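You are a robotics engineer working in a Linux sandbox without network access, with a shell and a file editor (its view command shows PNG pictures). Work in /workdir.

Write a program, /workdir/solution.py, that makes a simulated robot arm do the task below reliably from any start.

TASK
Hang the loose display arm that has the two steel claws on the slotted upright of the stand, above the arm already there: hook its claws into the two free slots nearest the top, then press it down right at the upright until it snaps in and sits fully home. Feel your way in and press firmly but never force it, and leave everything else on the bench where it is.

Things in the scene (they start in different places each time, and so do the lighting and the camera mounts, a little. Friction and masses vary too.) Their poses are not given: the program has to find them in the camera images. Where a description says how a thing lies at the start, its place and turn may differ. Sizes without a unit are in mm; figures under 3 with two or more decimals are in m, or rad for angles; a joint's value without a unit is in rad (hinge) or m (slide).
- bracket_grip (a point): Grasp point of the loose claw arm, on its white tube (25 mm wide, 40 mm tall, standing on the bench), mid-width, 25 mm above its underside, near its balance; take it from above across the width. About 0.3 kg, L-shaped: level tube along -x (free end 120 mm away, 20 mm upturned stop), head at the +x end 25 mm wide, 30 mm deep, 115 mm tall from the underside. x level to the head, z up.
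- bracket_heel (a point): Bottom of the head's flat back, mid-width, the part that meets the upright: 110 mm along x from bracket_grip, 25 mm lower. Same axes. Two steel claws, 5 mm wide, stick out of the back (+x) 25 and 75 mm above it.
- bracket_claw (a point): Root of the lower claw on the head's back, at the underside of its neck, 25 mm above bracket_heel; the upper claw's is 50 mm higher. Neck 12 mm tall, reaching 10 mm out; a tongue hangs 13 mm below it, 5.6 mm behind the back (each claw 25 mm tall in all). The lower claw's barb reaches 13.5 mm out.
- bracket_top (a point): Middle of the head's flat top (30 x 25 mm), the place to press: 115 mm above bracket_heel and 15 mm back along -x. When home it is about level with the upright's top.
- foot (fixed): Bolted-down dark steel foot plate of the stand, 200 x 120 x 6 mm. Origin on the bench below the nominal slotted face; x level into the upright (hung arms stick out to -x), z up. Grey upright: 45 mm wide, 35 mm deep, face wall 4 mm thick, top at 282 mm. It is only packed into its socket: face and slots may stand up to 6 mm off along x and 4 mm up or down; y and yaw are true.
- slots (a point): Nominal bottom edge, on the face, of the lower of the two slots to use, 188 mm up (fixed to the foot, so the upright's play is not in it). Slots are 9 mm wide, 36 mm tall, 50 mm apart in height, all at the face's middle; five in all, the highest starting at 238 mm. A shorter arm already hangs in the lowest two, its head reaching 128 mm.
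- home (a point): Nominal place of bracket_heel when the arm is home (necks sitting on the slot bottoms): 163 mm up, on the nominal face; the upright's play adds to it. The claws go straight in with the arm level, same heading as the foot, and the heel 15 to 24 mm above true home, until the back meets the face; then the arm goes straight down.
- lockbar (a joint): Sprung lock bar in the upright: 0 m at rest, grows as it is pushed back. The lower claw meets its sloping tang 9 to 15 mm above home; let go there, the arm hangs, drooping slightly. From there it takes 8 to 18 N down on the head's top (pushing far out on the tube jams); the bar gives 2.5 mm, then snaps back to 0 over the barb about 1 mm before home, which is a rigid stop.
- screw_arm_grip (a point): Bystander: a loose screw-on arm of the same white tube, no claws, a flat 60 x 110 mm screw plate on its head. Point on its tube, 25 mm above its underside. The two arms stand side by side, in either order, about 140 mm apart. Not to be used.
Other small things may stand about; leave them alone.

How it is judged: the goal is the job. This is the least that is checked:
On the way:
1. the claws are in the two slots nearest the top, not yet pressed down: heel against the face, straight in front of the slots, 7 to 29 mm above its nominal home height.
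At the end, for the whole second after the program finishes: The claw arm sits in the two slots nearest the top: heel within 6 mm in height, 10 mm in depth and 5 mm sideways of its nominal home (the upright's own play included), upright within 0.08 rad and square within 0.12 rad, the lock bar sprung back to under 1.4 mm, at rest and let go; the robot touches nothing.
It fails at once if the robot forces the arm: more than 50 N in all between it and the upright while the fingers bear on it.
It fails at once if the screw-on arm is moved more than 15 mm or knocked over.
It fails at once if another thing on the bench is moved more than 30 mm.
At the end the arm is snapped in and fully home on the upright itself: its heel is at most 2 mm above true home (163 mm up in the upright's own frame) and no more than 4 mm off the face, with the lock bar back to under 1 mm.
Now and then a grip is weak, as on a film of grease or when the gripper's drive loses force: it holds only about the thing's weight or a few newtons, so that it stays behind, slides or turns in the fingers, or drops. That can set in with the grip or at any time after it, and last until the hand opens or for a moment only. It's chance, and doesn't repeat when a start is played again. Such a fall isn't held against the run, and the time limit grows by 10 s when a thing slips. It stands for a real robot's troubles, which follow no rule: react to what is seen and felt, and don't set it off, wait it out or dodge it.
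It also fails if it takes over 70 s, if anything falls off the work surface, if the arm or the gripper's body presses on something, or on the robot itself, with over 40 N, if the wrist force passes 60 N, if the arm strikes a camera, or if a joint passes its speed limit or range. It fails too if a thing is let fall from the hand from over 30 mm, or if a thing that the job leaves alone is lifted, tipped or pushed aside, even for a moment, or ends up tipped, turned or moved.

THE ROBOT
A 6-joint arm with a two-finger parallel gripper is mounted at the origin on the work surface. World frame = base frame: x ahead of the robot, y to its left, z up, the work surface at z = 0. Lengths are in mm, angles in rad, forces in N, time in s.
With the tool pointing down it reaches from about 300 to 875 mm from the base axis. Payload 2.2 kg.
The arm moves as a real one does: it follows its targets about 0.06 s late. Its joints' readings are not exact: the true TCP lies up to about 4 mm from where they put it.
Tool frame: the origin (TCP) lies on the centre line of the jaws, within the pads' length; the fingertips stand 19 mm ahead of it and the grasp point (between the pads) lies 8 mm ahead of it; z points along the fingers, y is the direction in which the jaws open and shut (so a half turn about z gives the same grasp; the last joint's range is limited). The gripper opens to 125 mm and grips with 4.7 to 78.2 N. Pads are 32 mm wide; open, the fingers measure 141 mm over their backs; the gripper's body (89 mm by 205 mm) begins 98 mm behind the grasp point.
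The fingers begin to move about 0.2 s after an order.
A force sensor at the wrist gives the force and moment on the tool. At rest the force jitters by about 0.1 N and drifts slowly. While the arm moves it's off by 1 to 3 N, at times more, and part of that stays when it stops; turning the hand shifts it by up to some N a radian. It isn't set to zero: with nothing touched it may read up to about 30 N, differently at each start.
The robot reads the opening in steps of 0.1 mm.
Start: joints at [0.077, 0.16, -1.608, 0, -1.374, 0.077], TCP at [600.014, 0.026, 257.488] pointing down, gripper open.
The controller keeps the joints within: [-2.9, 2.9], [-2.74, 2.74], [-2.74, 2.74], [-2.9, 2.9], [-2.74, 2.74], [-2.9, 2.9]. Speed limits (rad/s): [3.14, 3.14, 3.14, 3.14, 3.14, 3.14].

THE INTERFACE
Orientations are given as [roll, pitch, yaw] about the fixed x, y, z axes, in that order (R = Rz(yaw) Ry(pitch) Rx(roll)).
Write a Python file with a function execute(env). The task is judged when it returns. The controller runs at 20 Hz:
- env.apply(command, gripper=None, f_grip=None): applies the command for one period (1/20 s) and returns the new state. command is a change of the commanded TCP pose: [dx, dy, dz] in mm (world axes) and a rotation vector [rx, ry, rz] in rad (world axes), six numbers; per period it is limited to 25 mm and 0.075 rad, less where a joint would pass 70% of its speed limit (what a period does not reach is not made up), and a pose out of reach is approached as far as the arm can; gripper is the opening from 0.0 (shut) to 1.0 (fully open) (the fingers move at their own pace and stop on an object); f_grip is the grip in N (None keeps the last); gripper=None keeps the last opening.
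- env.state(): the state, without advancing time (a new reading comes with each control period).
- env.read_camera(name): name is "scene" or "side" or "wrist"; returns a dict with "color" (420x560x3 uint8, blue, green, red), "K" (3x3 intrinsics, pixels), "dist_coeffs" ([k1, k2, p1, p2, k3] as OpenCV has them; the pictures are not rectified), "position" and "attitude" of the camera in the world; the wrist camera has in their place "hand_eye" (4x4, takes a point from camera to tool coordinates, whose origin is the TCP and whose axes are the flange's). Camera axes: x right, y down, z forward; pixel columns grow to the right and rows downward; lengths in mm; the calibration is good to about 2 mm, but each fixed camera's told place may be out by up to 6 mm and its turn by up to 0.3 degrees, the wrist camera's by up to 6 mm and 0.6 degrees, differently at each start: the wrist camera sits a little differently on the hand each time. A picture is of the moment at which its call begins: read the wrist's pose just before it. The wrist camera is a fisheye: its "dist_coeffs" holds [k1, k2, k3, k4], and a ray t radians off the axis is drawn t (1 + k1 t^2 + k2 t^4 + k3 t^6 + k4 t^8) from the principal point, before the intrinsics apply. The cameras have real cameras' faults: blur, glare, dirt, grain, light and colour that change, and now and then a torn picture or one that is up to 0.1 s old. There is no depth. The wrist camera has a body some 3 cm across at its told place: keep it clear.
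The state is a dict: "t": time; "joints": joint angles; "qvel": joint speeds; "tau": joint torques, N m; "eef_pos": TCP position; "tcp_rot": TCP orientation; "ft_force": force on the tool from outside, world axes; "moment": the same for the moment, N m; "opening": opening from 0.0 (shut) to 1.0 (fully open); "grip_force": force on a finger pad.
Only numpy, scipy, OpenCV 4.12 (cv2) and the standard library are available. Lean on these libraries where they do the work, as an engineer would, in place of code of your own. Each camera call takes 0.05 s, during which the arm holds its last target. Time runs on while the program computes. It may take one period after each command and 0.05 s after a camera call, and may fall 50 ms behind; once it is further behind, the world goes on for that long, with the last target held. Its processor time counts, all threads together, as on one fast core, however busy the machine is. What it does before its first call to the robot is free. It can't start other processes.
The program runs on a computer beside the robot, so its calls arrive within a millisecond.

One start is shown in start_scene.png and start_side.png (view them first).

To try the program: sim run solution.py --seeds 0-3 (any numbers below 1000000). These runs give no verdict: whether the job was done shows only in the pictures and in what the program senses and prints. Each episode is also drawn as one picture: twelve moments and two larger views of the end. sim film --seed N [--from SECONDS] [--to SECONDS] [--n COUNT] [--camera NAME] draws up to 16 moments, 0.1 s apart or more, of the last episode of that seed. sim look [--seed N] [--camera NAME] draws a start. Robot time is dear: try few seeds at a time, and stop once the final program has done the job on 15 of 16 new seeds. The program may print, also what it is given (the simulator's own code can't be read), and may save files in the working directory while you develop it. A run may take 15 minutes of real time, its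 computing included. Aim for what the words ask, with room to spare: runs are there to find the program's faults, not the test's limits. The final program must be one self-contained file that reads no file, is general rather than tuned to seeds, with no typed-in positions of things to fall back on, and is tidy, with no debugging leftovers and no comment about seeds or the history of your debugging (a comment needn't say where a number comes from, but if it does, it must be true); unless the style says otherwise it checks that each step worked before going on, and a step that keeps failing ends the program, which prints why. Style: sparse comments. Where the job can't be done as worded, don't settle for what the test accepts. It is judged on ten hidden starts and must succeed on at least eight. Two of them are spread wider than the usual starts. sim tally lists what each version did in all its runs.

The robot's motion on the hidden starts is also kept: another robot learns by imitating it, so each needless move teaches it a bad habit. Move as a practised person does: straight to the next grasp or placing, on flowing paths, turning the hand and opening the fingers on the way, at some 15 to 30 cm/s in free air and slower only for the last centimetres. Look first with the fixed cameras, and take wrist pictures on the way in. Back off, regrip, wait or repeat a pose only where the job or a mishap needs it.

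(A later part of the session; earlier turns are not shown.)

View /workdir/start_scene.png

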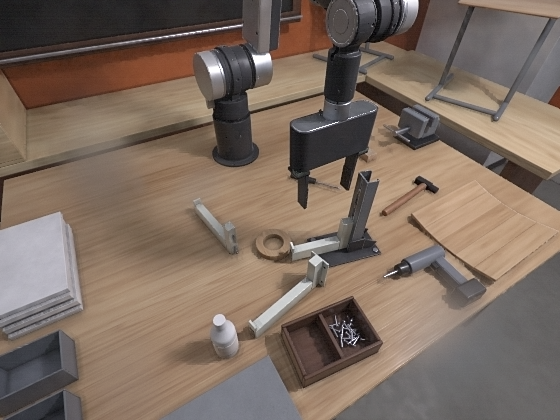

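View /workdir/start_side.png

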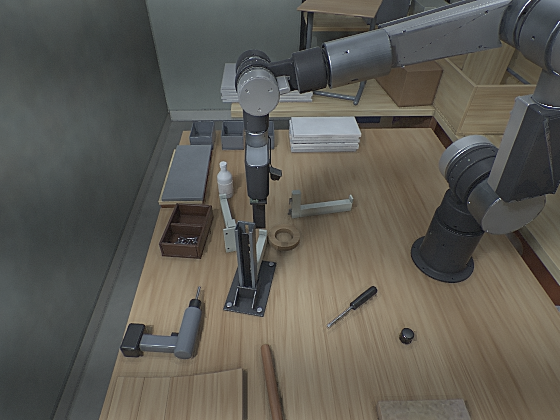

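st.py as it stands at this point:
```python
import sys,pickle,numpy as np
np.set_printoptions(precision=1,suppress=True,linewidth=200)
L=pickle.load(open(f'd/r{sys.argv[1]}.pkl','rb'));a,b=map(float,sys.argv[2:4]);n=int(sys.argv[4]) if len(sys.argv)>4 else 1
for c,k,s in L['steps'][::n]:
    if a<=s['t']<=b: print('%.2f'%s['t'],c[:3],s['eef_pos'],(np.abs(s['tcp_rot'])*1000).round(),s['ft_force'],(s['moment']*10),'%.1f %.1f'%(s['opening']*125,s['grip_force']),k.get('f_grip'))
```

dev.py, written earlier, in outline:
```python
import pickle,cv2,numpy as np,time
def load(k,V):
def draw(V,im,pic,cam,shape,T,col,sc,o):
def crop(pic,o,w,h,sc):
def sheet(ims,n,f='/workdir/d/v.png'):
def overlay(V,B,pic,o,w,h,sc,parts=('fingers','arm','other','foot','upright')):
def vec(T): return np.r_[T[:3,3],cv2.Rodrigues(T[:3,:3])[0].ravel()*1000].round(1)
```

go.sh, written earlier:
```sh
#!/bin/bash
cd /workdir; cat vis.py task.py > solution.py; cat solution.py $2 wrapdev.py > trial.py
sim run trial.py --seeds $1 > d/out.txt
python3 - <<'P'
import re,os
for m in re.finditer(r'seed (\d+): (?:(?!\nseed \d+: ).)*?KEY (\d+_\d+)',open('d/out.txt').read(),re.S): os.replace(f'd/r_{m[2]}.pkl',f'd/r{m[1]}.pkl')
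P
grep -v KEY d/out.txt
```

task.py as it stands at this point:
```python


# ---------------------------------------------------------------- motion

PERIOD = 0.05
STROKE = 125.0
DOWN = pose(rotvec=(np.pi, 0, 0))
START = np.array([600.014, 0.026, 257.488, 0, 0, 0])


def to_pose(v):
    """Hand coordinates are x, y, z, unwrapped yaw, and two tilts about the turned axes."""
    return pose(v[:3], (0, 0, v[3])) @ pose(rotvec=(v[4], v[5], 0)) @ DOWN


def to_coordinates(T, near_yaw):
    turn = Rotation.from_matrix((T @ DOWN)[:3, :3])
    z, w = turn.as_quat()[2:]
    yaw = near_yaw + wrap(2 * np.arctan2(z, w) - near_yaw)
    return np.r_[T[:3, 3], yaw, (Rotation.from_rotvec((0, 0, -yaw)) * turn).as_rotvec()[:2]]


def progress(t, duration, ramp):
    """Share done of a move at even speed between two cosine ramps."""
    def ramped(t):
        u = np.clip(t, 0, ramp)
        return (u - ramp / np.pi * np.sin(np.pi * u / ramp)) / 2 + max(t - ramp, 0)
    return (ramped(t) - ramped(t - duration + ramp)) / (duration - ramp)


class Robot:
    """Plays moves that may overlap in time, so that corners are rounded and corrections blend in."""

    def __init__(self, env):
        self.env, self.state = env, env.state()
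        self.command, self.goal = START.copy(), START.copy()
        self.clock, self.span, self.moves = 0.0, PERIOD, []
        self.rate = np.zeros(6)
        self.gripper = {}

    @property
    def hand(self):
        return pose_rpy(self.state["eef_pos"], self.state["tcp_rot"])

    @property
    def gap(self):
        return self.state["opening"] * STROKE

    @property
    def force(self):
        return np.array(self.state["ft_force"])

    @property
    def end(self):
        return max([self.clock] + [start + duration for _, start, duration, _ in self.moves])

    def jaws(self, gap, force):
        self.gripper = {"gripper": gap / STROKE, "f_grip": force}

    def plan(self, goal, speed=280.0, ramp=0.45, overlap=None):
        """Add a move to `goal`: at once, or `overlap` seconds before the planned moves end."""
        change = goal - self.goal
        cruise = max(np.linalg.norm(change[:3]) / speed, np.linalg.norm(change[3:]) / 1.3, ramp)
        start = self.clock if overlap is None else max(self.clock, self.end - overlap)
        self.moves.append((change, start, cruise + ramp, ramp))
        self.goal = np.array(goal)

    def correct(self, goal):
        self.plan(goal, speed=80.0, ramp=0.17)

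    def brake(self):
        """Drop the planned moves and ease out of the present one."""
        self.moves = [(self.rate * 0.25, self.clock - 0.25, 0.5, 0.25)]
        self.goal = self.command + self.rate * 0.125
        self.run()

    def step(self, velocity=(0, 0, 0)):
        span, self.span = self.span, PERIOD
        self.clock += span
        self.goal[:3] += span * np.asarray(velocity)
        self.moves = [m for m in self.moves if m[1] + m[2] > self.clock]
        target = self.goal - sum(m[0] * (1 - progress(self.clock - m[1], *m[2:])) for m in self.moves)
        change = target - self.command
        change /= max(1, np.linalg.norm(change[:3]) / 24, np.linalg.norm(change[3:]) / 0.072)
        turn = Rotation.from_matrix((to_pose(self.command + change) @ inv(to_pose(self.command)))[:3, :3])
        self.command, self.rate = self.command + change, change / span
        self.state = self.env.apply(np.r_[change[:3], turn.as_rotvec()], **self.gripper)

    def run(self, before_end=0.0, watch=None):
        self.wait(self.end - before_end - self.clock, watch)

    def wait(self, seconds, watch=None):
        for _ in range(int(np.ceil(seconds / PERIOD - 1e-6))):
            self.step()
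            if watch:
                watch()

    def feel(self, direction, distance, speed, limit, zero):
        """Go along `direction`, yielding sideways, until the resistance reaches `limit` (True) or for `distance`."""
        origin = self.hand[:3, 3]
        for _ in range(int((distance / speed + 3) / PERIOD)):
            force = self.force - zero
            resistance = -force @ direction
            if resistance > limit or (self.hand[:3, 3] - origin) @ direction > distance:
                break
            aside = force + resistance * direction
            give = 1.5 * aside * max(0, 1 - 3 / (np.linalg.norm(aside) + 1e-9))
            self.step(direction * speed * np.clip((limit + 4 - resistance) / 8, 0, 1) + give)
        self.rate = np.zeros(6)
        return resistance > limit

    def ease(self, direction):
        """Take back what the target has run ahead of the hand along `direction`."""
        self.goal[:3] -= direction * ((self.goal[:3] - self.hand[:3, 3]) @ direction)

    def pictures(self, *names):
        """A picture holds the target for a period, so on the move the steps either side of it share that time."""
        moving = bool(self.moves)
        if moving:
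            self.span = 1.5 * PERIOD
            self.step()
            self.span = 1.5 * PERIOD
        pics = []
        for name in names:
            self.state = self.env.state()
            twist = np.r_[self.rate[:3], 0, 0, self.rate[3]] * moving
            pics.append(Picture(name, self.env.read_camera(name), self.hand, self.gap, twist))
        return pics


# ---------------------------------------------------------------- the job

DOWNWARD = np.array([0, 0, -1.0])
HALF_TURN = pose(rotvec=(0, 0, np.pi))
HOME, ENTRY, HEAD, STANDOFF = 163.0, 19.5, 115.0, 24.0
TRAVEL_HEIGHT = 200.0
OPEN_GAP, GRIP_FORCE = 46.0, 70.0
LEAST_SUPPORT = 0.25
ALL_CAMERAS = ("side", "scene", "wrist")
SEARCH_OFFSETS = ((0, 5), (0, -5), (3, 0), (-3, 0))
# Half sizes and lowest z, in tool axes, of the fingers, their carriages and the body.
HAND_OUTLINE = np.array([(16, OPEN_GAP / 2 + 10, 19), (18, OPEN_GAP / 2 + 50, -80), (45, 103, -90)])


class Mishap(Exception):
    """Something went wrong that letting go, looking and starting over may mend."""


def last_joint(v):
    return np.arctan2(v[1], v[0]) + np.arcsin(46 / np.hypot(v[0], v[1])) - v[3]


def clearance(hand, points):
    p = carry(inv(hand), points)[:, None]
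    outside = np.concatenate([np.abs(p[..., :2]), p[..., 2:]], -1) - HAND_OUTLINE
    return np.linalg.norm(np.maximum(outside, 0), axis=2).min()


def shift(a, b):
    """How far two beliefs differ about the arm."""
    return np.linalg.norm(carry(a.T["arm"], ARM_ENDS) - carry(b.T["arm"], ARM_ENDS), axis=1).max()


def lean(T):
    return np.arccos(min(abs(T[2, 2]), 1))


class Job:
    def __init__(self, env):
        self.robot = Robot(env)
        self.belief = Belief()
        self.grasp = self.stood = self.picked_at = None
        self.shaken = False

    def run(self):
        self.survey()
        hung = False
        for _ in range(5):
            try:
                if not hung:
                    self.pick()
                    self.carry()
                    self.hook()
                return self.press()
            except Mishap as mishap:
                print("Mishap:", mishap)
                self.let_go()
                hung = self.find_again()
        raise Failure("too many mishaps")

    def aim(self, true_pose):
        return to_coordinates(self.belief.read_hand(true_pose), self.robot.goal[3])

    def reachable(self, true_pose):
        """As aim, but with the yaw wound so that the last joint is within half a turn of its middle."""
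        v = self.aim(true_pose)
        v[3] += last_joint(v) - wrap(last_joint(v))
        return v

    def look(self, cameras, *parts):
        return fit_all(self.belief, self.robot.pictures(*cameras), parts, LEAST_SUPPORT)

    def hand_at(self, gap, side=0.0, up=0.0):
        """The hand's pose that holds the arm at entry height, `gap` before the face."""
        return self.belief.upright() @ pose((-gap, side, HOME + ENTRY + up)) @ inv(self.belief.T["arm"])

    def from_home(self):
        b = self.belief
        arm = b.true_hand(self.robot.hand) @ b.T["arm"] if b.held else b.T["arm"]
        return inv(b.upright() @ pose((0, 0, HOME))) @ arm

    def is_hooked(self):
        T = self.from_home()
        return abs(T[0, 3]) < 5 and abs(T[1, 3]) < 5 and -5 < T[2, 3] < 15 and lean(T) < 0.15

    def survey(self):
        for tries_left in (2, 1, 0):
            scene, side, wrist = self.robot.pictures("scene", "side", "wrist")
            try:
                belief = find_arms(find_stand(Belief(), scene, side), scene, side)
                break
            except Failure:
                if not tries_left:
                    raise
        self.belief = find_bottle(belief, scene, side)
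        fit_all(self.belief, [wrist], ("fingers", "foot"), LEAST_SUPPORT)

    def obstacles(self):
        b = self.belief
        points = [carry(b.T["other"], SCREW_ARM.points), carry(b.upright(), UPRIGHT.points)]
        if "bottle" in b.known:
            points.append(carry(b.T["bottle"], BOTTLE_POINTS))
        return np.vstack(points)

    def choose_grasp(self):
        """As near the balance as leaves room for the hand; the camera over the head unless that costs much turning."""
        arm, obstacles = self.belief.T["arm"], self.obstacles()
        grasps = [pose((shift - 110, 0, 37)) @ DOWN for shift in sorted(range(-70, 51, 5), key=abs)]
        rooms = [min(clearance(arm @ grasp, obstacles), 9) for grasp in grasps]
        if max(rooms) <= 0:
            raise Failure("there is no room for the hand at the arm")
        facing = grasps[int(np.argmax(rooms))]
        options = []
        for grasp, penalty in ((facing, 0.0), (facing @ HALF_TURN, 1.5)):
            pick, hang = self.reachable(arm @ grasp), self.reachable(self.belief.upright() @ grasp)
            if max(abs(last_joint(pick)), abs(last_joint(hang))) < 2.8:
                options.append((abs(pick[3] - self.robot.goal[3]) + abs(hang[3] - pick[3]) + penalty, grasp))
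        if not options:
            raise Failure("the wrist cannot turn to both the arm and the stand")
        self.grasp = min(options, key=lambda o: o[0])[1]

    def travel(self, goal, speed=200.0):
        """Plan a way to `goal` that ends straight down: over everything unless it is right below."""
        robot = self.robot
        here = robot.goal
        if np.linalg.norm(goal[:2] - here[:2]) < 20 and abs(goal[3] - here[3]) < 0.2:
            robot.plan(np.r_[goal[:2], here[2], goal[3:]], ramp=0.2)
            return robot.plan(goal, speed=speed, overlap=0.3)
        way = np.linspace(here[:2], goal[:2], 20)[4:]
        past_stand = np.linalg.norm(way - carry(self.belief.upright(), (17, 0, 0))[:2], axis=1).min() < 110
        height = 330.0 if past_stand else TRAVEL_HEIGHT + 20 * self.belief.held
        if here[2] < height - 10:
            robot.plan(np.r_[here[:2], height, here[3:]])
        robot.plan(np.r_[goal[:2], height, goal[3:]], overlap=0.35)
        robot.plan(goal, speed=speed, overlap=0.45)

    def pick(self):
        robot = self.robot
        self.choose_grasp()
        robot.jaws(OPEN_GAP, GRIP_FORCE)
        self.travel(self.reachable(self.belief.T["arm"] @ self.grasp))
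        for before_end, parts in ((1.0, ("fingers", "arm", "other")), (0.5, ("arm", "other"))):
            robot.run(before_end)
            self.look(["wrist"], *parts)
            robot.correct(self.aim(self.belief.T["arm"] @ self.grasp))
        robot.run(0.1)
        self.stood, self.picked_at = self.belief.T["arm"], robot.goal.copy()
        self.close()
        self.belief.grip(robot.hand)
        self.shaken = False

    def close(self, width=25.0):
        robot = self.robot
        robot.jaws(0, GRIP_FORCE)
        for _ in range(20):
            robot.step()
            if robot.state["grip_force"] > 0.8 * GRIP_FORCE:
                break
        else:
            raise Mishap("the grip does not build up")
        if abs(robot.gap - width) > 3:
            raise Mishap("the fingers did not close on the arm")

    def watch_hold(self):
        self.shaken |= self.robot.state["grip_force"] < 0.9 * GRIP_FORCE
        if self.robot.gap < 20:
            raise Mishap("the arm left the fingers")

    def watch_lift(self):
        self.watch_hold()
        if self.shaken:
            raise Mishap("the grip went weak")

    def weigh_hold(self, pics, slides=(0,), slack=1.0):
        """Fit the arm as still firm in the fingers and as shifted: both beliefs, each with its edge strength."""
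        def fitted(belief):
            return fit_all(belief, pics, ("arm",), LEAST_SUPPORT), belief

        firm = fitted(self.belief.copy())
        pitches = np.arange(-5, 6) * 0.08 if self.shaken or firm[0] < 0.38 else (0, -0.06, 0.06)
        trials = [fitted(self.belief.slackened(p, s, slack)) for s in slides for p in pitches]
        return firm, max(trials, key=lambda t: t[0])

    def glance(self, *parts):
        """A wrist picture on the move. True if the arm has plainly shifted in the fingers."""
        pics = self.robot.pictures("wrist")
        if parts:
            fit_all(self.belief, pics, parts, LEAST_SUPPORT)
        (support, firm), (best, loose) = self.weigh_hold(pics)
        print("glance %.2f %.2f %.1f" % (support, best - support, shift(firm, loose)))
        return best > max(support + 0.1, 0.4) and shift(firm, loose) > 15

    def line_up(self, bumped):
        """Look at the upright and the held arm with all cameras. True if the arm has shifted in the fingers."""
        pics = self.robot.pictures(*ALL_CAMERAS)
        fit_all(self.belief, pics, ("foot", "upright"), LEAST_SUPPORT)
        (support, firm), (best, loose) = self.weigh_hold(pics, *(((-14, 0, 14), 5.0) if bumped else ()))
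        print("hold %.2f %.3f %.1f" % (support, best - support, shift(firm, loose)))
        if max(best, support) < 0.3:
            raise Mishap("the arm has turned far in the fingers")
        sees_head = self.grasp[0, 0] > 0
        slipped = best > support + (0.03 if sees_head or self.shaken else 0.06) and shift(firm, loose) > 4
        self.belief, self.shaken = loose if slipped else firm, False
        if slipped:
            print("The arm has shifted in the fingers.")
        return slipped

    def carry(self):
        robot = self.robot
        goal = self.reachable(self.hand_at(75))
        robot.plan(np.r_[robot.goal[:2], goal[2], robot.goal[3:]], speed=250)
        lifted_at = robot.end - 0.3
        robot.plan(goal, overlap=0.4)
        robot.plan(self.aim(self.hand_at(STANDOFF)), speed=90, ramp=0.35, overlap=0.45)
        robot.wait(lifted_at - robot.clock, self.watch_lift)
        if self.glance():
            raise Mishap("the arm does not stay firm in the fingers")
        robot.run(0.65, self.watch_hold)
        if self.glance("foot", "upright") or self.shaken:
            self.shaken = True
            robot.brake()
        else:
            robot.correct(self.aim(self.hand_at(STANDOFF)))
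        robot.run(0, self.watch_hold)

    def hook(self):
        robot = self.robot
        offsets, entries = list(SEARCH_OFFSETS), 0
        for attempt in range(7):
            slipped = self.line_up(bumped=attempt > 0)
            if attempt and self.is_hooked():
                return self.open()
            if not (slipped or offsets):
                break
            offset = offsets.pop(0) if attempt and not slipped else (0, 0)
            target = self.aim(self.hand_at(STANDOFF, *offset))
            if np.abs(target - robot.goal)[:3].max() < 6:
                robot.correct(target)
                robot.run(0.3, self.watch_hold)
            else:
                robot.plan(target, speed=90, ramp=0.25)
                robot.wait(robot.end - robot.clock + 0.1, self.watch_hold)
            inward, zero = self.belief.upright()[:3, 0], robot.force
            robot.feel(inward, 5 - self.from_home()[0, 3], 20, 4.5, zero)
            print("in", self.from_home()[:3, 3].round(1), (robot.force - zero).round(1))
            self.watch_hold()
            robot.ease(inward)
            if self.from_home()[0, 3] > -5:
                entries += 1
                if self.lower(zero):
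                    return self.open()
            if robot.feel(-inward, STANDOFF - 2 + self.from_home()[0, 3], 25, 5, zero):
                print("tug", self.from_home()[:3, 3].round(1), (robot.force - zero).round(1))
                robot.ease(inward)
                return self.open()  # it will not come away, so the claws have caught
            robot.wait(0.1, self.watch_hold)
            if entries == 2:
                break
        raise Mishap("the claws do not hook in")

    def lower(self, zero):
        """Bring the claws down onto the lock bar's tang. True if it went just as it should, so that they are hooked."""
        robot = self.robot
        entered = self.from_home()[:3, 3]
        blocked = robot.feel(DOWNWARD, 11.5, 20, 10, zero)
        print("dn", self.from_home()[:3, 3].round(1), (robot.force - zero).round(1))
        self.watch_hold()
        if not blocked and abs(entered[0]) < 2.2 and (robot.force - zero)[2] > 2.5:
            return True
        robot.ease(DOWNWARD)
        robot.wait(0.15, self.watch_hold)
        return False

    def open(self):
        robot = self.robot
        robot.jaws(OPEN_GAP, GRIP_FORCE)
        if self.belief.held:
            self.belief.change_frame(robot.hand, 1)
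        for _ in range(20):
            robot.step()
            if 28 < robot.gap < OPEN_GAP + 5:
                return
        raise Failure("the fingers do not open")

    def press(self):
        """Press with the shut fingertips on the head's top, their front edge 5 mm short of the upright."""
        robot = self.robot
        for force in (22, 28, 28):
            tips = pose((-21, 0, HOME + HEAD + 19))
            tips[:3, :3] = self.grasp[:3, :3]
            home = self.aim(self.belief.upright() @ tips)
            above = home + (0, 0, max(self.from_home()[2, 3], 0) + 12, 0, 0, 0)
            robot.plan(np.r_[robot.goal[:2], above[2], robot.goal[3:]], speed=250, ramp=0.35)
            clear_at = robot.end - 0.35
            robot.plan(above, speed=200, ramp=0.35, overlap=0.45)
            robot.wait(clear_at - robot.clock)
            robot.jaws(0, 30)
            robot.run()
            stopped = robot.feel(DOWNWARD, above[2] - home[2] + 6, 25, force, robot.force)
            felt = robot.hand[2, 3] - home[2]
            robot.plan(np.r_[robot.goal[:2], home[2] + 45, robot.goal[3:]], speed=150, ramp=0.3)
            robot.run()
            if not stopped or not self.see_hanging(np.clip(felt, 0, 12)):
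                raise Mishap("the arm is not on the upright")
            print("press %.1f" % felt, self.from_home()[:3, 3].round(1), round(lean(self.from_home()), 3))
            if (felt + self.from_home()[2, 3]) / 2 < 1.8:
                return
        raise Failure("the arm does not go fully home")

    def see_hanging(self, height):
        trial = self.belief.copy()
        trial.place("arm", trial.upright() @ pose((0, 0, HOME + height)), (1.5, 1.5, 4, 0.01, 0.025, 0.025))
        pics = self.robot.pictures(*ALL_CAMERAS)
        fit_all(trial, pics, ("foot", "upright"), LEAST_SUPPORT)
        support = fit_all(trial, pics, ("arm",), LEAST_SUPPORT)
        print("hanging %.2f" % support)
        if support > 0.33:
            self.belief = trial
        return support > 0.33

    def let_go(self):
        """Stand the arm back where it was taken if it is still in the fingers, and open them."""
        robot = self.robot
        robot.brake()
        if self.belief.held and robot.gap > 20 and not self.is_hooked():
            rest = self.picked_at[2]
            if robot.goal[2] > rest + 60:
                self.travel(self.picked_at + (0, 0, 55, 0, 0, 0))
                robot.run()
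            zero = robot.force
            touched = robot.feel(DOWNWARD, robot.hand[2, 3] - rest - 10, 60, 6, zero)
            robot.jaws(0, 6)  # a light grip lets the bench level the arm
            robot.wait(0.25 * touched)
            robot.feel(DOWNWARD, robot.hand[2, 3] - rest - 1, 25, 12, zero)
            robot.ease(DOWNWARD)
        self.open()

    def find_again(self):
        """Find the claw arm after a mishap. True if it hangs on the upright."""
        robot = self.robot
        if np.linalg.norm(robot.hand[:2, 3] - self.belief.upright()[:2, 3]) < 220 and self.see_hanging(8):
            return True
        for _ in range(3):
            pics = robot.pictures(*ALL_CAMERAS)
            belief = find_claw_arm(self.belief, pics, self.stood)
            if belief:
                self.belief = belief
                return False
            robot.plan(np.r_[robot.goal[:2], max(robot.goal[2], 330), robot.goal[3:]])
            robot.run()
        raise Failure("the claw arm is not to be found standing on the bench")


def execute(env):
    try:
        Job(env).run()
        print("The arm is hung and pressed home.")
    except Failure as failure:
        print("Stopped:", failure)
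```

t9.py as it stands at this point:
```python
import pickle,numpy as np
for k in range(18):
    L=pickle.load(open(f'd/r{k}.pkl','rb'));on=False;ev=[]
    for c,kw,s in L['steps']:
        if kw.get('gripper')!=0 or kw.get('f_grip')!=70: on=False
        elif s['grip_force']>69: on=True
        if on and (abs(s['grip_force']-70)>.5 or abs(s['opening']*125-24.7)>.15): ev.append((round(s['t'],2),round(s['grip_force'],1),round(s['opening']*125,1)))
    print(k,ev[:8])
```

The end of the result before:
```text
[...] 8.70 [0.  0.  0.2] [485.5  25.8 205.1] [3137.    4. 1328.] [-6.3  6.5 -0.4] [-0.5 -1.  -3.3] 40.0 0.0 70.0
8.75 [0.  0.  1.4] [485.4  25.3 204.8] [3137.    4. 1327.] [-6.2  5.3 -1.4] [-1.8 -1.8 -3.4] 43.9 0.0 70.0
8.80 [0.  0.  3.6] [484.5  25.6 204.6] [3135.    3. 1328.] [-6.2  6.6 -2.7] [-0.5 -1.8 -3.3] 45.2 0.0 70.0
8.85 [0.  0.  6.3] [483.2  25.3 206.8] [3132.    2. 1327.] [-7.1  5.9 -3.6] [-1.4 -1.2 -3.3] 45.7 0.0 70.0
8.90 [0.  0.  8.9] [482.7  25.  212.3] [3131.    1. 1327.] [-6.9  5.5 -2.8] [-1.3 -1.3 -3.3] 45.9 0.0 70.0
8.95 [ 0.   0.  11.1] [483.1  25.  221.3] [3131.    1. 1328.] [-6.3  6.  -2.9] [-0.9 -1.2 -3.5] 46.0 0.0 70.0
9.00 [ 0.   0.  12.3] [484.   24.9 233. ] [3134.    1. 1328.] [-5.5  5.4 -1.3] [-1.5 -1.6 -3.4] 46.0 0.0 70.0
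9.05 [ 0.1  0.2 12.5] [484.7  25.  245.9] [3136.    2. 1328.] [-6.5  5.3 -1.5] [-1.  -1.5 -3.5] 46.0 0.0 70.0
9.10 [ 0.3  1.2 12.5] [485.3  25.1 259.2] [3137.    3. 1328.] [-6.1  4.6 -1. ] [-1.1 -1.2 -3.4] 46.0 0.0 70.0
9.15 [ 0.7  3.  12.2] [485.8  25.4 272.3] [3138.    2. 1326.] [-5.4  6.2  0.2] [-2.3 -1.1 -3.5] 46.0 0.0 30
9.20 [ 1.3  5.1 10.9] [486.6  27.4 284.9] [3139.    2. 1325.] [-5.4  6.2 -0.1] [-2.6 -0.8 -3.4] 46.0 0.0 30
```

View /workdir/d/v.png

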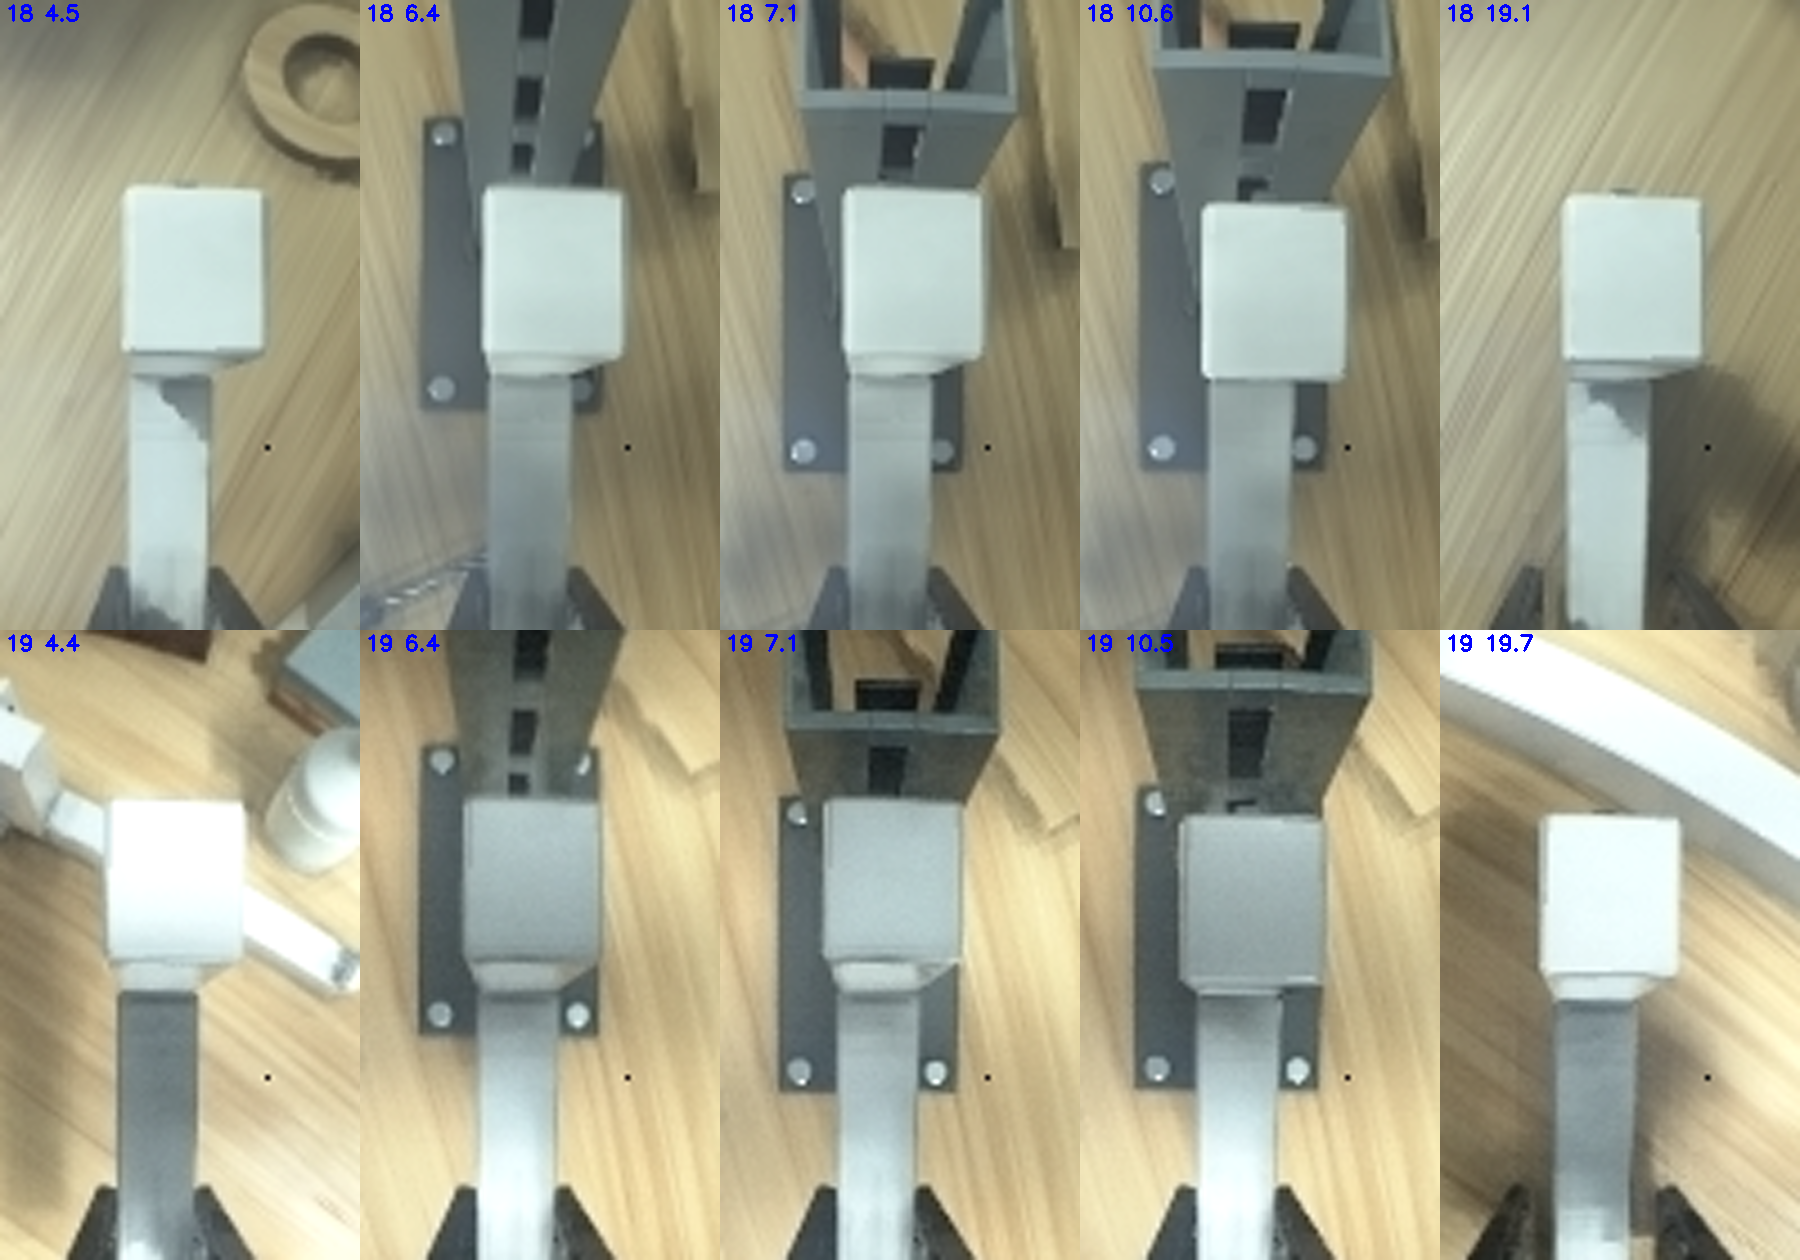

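```bash
cd /workdir; python3 - <<'E'
s=open('task.py').read()
s=s.replace('''            robot.feel(inward, 5 - self.from_home()[0, 3], 20, 4.5, zero)
''','''            if not robot.feel(inward, -4 - self.from_home()[0, 3], 22, 4, zero):
                robot.feel(inward, 9, 12, 3.5, zero)
''')
s=s.replace('''        entered = self.from_home()[:3, 3]
        blocked''','''        entered, inward = self.from_home()[:3, 3], self.belief.upright()[:3, 0]
        self.face = min(entered[0], 0)
        for _ in range(6):  # rubbing on the face would turn the arm in a weak grip
            push = (zero - robot.force) @ inward
            if push < 1.2:
                break
            robot.step(-inward * min(2 * push, 6))
        blocked''')
s=s.replace("self.shaken = False\n\n    def run","self.shaken, self.face = False, 0.0\n\n    def run").replace("pose((-21, 0, HOME","pose((self.face - 21, 0, HOME").replace("above[2] - home[2] + 6","above[2] - home[2] + 9")
open('task.py','w').write(s)
E
cat > drop.py <<'E'

_step=Robot.step;_D={'t':None,'done':False}
def _st(self,*a):
    if _D['t'] is None and self.state['grip_force']>60:_D['t']=self.clock+1.0+1.2*((self.state['ft_force'][0]*100)%1)
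    if _D['t'] and _D['t']<self.clock<_D['t']+.25:
        g=self.gripper;self.gripper={'gripper':27/125,'f_grip':70};_step(self,*a);self.gripper=g
    else:_step(self,*a)
Robot.step=_st
E
cat > c.sh <<'E'
grep -v -e drawn -e printed | sed 's/(forces.*limit)//' | tr -s ' ' | tr '\n' '|' | sed 's/seed /\nseed /g'
E
./go.sh 24-27 | sh c.sh; python3 st.py 24 7.5 10 | cut -c1-100; ./go.sh 28-31 drop.py | sh c.sh; python3 - <<'E'
import pickle,cv2,numpy as np
from dev import sheet
ims=[]
for k in range(28,32):
    L=pickle.load(open(f'd/r{k}.pkl','rb'));ims+=[p[2]['color'] for p in L['pics'][-3:]]
sheet(ims,3)
E
```

View /workdir/d/v.png

```text

seed 24: ran (14.09 s, 0.34 s of it while the program computed)| peaks : {'wrist_N': 26.87, 'joint_speed': 0.5}| glance 0.47 0.01 2.1| glance 0.54 0.00 1.0| hold 0.55 -0.004 0.9| in [ 0.3 -0. 19.3] [-1. -3.9 1.7]| dn [-0.7 -0.8 8.1] [-0.6 -2. 6.8]| hanging 0.54| press 0.4 [-0.2 0.3 -0.9] 0.011| The arm is hung and pressed home.|
seed 25: ran (13.34 s, 0.34 s of it while the program computed)| peaks : {'wrist_N': 28.14, 'joint_speed': 0.44}| glance 0.49 -0.00 7.2| glance 0.53 0.01 7.2| hold 0.49 0.009 2.7| in [-1.1 -0.7 20. ] [-0.4 -4.5 0.9]| dn [-2.3 -0.8 7.8] [-0.1 -2.3 6.2]| hanging 0.53| press 1.9 [-1.8 -0.8 -0.4] 0.02| The arm is hung and pressed home.|
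seed 26: ran (13.75 s, 0.3 s of it while the program computed)| peaks : {'wrist_N': 28.2, 'joint_speed': 0.33}| glance 0.50 0.06 3.8| glance 0.67 0.07 3.7| hold 0.56 0.006 1.0| in [ 0.1 0. 19.3] [ 0.3 -3.8 0.5]| dn [-1.3 -0.6 7.4] [ 0.1 -4.3 5.1]| hanging 0.56| press -1.8 [-0.2 -0.2 -1. ] 0.02| The arm is hung and pressed home.|
seed 27: ran (13.78 s, 0.33 s of it while the program computed)| peaks : {'wrist_N': 27.05, 'joint_speed': 0.43}| glance 0.60 0.03 2.5| glance 0.57 0.00 3.6| hold 0.59 -0.001 0.8| in [-0.3 0.1 19.2] [-0.6 -4.1 1.2]| dn [-1.6 -0.1 8.2] [-0.9 -1.7 4.1]| hanging 0.61| press -1.0 [ 0. -0.3 -1.2] 0.022| The arm is hung and pressed home.|4 run|7.54 [-0.   1.1 -0. ] [487.4 155.6 221.4] [3139.    1. 1573.] [-1.6 -3.3  1.9] [-1.9  0.5 -0.4] 24.7
7.59 [-0.  1. -0.] [487.4 156.7 221.4] [3139.    1. 1573.] [-2.2 -2.6  1.6] [-2.   0.6 -0.5] 24.7 70
7.64 [-0.   1.1 -0. ] [487.4 157.8 221.3] [3139.    1. 1573.] [-2.1 -2.8  1.4] [-1.9  0.7 -0.5] 24.7
7.69 [-0.   1.1 -0. ] [487.4 158.8 221.3] [3139.    1. 1573.] [-1.9 -2.7  1.2] [-2.   0.6 -0.6] 24.7
7.74 [-0.   1.1 -0. ] [487.4 160.  221.3] [3139.    1. 1573.] [-2.4 -2.5  0.8] [-1.9  0.6 -0.4] 24.7
7.79 [-0.   1.1 -0. ] [487.4 161.1 221.3] [3139.    1. 1573.] [-2.  -2.2  1.1] [-1.9  0.6 -0.6] 24.7
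7.84 [-0.   1.1 -0. ] [487.5 162.2 221.3] [3139.    1. 1573.] [-2.2 -2.8  1. ] [-2.   0.5 -0.4] 24.7
7.89 [-0.   1.1 -0. ] [487.5 163.3 221.3] [3139.    1. 1573.] [-1.9 -3.2  1.6] [-1.9  0.5 -0.5] 24.7
7.94 [-0.  1. -0.] [487.5 164.4 221.3] [3139.    1. 1573.] [-2.  -2.6  1.9] [-1.9  0.6 -0.4] 24.7 70
7.99 [-0.   1.1 -0. ] [487.5 165.5 221.3] [3139.    1. 1573.] [-2.  -2.5  1.4] [-1.9  0.5 -0.5] 24.7
8.04 [-0.   1.1 -0. ] [487.5 166.5 221.3] [3139.    1. 1573.] [-1.8 -3.   2. ] [-2.1  0.6 -0.4] 24.7
8.09 [-0.   1.1 -0. ] [487.5 167.6 221.3] [3139.    1. 1573.] [-1.6 -3.   1.1] [-2.   0.5 -0.5] 24.7
8.14 [-0.   0.6 -0. ] [487.5 168.7 221.3] [3139.    1. 1573.] [-2.2 -2.2  1.4] [-1.8  0.5 -0.4] 24.7
8.19 [-0.   0.6 -0. ] [487.5 169.5 221.3] [3140.    1. 1573.] [-1.9 -2.6  1.4] [-1.5  0.5 -0.5] 24.7
8.24 [-0.   0.6 -0. ] [487.5 169.9 221.3] [3139.    1. 1573.] [-2.  -3.2  1. ] [-2.1  0.5 -0.5] 24.7
8.29 [-0.   0.5 -0. ] [487.5 170.5 221.3] [3140.    1. 1573.] [-2.1 -2.7  1.2] [-1.9  0.4 -0.4] 24.7
8.34 [-0.   0.6 -0. ] [487.5 171.  221.3] [3139.    1. 1573.] [-2.  -2.9  1.1] [-1.8  0.7 -0.5] 24.7
8.39 [-0.   0.6 -0. ] [487.5 171.3 221.4] [3140.    1. 1573.] [-2.1 -3.7  1.5] [-3.6  0.7 -0.5] 24.7
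8.44 [-0.   0.5 -0. ] [487.5 171.4 221.4] [3140.    2. 1573.] [-2.2 -4.7  2. ] [-6.1  1.3 -0.3] 24.7
8.49 [-0.   0.4 -0. ] [487.6 171.4 221.5] [3140.    3. 1573.] [-2.5 -5.6  2.3] [-9.1  1.6 -0.3] 24.7
8.54 [-0.   0.4 -0. ] [487.6 171.4 221.5] [3139.    4. 1573.] [-2.6 -6.8  2.9] [-11.8   2.   -0.1] 2
8.59 [ 0.  -2.2  0. ] [487.6 171.4 221.6] [3139.    4. 1574.] [-2.5 -7.6  3.1] [-13.8   2.   -0.2] 2
8.64 [ 0.  -0.3  0. ] [487.7 171.4 221.5] [3140.    3. 1574.] [-2.3 -5.4  2.1] [-9.3  2.1 -0.1] 24.7
8.69 [ 0.  -0.3  0. ] [487.8 171.4 221.5] [3140.    2. 1575.] [-2.2 -4.3  1. ] [-6.7  1.7 -0.1] 24.7
8.74 [ 0.  -0.1  0. ] [487.8 171.4 221.5] [3140.    2. 1574.] [-2.4 -4.3  0.4] [-7.2  1.6 -0.3] 24.7
8.79 [ 0.  -0.1  0. ] [488.  171.3 221.6] [3140.    2. 1575.] [-2.  -4.5  0.8] [-7.   1.7 -0.1] 24.7
8.84 [ 0.  -0.2  0. ] [488.1 171.3 221.7] [3140.    1. 1575.] [-1.7 -4.1  1. ] [-6.   1.3 -0.2] 24.7
8.89 [ 0.  0. -1.] [488.1 171.3 221.7] [3141.    0. 1574.] [-2.1 -3.6  1.4] [-4.7  1.5 -0.2] 24.7 70
8.94 [ 0.  0. -1.] [488.3 171.3 221.3] [3141.    0. 1574.] [-1.8 -3.4  1.7] [-4.1  1.1 -0.5] 24.7 70
8.99 [ 0.  0. -1.] [488.4 171.3 220.5] [3141.    1. 1574.] [-1.6 -2.8  1.7] [-3.   0.2 -0.6] 24.7 70
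9.04 [ 0.  0. -1.] [488.2 171.2 219.5] [3141.    1. 1574.] [-1.9 -2.5  1.4] [-2.2  0.4 -0.6] 24.7 70
9.09 [ 0.  0. -1.] [488.  171.2 218.5] [3141.    1. 1574.] [-2.2 -2.2  1.7] [-1.8  0.8 -0.5] 24.7 70
9.14 [ 0.  0. -1.] [487.9 171.  217.3] [3142.    1. 1573.] [-2.1 -2.5  1.1] [-2.   0.6 -0.5] 24.7 70
9.19 [ 0.  0. -1.] [487.8 170.8 216.1] [3141.    0. 1573.] [-1.6 -2.6  1.6] [-2.   0.7 -0.5] 24.7 70
9.24 [ 0.  0. -1.] [487.7 170.7 214.9] [3141.    0. 1573.] [-1.8 -2.5  1.3] [-2.   0.7 -0.4] 24.7 70
9.29 [ 0.  0. -1.] [487.6 170.5 213.8] [3140.    0. 1573.] [-1.7 -3.2  1.4] [-2.7  0.8 -0.6] 24.7 70
9.34 [ 0.  0. -1.] [487.6 170.3 212.8] [3140.    0. 1573.] [-1.8 -3.8  2.4] [-3.7  0.7 -0.6] 24.7 70
9.39 [ 0.  0. -1.] [487.7 170.3 212.1] [3140.    0. 1573.] [-2.9 -4.2  5.6] [-1.8  2.2  0.1] 24.7 70
9.44 [ 0.  0. -1.] [487.9 170.3 211.7] [3141.    0. 1574.] [-3.3 -4.7  7.6] [-1.5  3.6  1.1] 24.7 70
9.49 [ 0.  0. -1.] [488.1 170.3 210.9] [3141.    0. 1574.] [-3.3 -4.9  8.2] [-1.8  2.9  0.8] 24.7 70
9.54 [ 0.   0.  -0.9] [488.3 170.4 209.8] [3142.    0. 1573.] [-2.2 -4.8  8. ] [-1.4  1.9  0.2] 24.7
9.59 [0. 0. 0.] [488.4 170.3 208.8] [3141.    0. 1573.] [-1.6 -3.7  4.1] [-6.5  0.2 -0.4] 24.7 70.0 
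9.64 [0. 0. 0.] [488.  170.3 207.2] [3141.    0. 1571.] [-0.4 -3.5  3.2] [-2.  -3.1 -2.8] 24.7 70.0 
9.69 [0. 0. 0.] [488.1 170.2 207. ] [3141.    0. 1572.] [-0.6 -3.2  3.3] [-2.8 -2.3 -1.7] 24.7 70.0 
9.74 [0. 0. 0.] [488.1 170.2 207.2] [3141.    1. 1572.] [-0.5 -3.2  2.9] [-4.9 -2.5 -2. ] 24.7 70.0 
9.79 [0. 0. 0.] [487.6 170.3 207. ] [3140.    1. 1573.] [-2.7 -2.9  4.2] [-1.6  1.2 -0.5] 30.7 0.0 7
9.84 [0.  0.  0.2] [487.8 170.4 207.2] [3140.    0. 1573.] [-2.4 -2.6  4.4] [-1.3  1.  -0.5] 40.0 0.
9.89 [0.  0.  1.4] [488.  170.3 207.3] [3141.    0. 1573.] [-1.1 -2.3  4.3] [-1.3 -0.1 -0.5] 43.9 0.
9.94 [0.  0.  3.6] [486.9 170.  207.2] [3138.    1. 1573.] [-1.2 -1.8  3.6] [-1.1 -0.1 -0.5] 45.2 0.
9.99 [0.  0.  6.3] [485.1 169.2 208.7] [3133.    3. 1573.] [-1.9 -2.   1.4] [-1.6  1.  -0.5] 45.7 0.

seed 28: ran (11.63 s, 0.93 s of it while the program computed)| peaks : {'wrist_N': 5.84, 'joint_speed': 0.44}| glance 0.58 0.01 2.5| Mishap: the arm left the fingers| again [0.17, 0.19, 0.22, 0.24, 0.2, 0.34, 0.24, 0.18, 0.2, 0.22, 0.16, 0.18, 0.21]| again [0.16, 0.21, 0.22, 0.21, 0.32, 0.18, 0.27, 0.21, 0.2, 0.21, 0.15, 0.17]| again [0.16, 0.22, 0.2, 0.24, 0.32, 0.16, 0.28, 0.22, 0.19, 0.21, 0.15, 0.2]| Stopped: the claw arm is not to be found standing on the bench|
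seed 29: ran (11.35 s, 1.3 s of it while the program computed)| peaks : {'wrist_N': 7.35, 'joint_speed': 0.57}| glance 0.63 0.01 4.7| Mishap: the arm left the fingers| again [0.1, 0.32, 0.22, 0.21, 0.22, 0.22, 0.29, 0.3, 0.16, 0.28, 0.15, 0.18, 0.2, 0.18, 0.21, 0.21, 0.13]| again [0.11, 0.32, 0.25, 0.23, 0.21, 0.22, 0.22, 0.17, 0.29, 0.14, 0.2, 0.19, 0.2, 0.21, 0.14, 0.21]| again [0.11, 0.32, 0.24, 0.23, 0.21, 0.26, 0.26, 0.17, 0.28, 0.29, 0.14, 0.19, 0.21, 0.19, 0.21, 0.14, 0.2]| Stopped: the claw arm is not to be found standing on the bench|
seed 30: ran (17.71 s, 0.66 s of it while the program computed)| peaks : {'wrist_N': 28.61, 'joint_speed': 0.33}| glance 0.41 0.05 4.3| Mishap: the arm left the fingers| hanging 0.29| again [0.15, 0.25, 0.27, 0.3, 0.19, 0.23, 0.35, 0.32, 0.19, 0.23, 0.21, 0.57, 0.16, 0.17, 0.15, 0.16, 0.24, 0.18, 0.25, 0.22]| glance 0.62 0.01 3.2| glance 0.58 0.01 5.7| hold 0.61 -0.001 0.2| in [-0.7 0.2 19.4] [ 0.4 -4.5 0.6]| dn [-2.1 -0.6 7.7] [ 0.1 -2. 5. ]| hanging 0.64| press 0.4 [ 0.3 -0.3 -1.2] 0.019| The arm is hung and pressed home.|
seed 31: ran (7.5 s, 0.6 s of it while the program computed)| peaks : {'wrist_N': 5.9, 'joint_speed': 0.49}| glance 0.51 0.01 7.1| Mishap: the arm left the fingers| again [0.12, 0.23, 0.19, 0.29, 0.24, 0.27, 0.17, 0.19, 0.38, 0.2, 0.34, 0.2, 0.17, 0.28, 0.25, 0.5]| Stopped: there is no room for the hand at the arm|4 run|
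```

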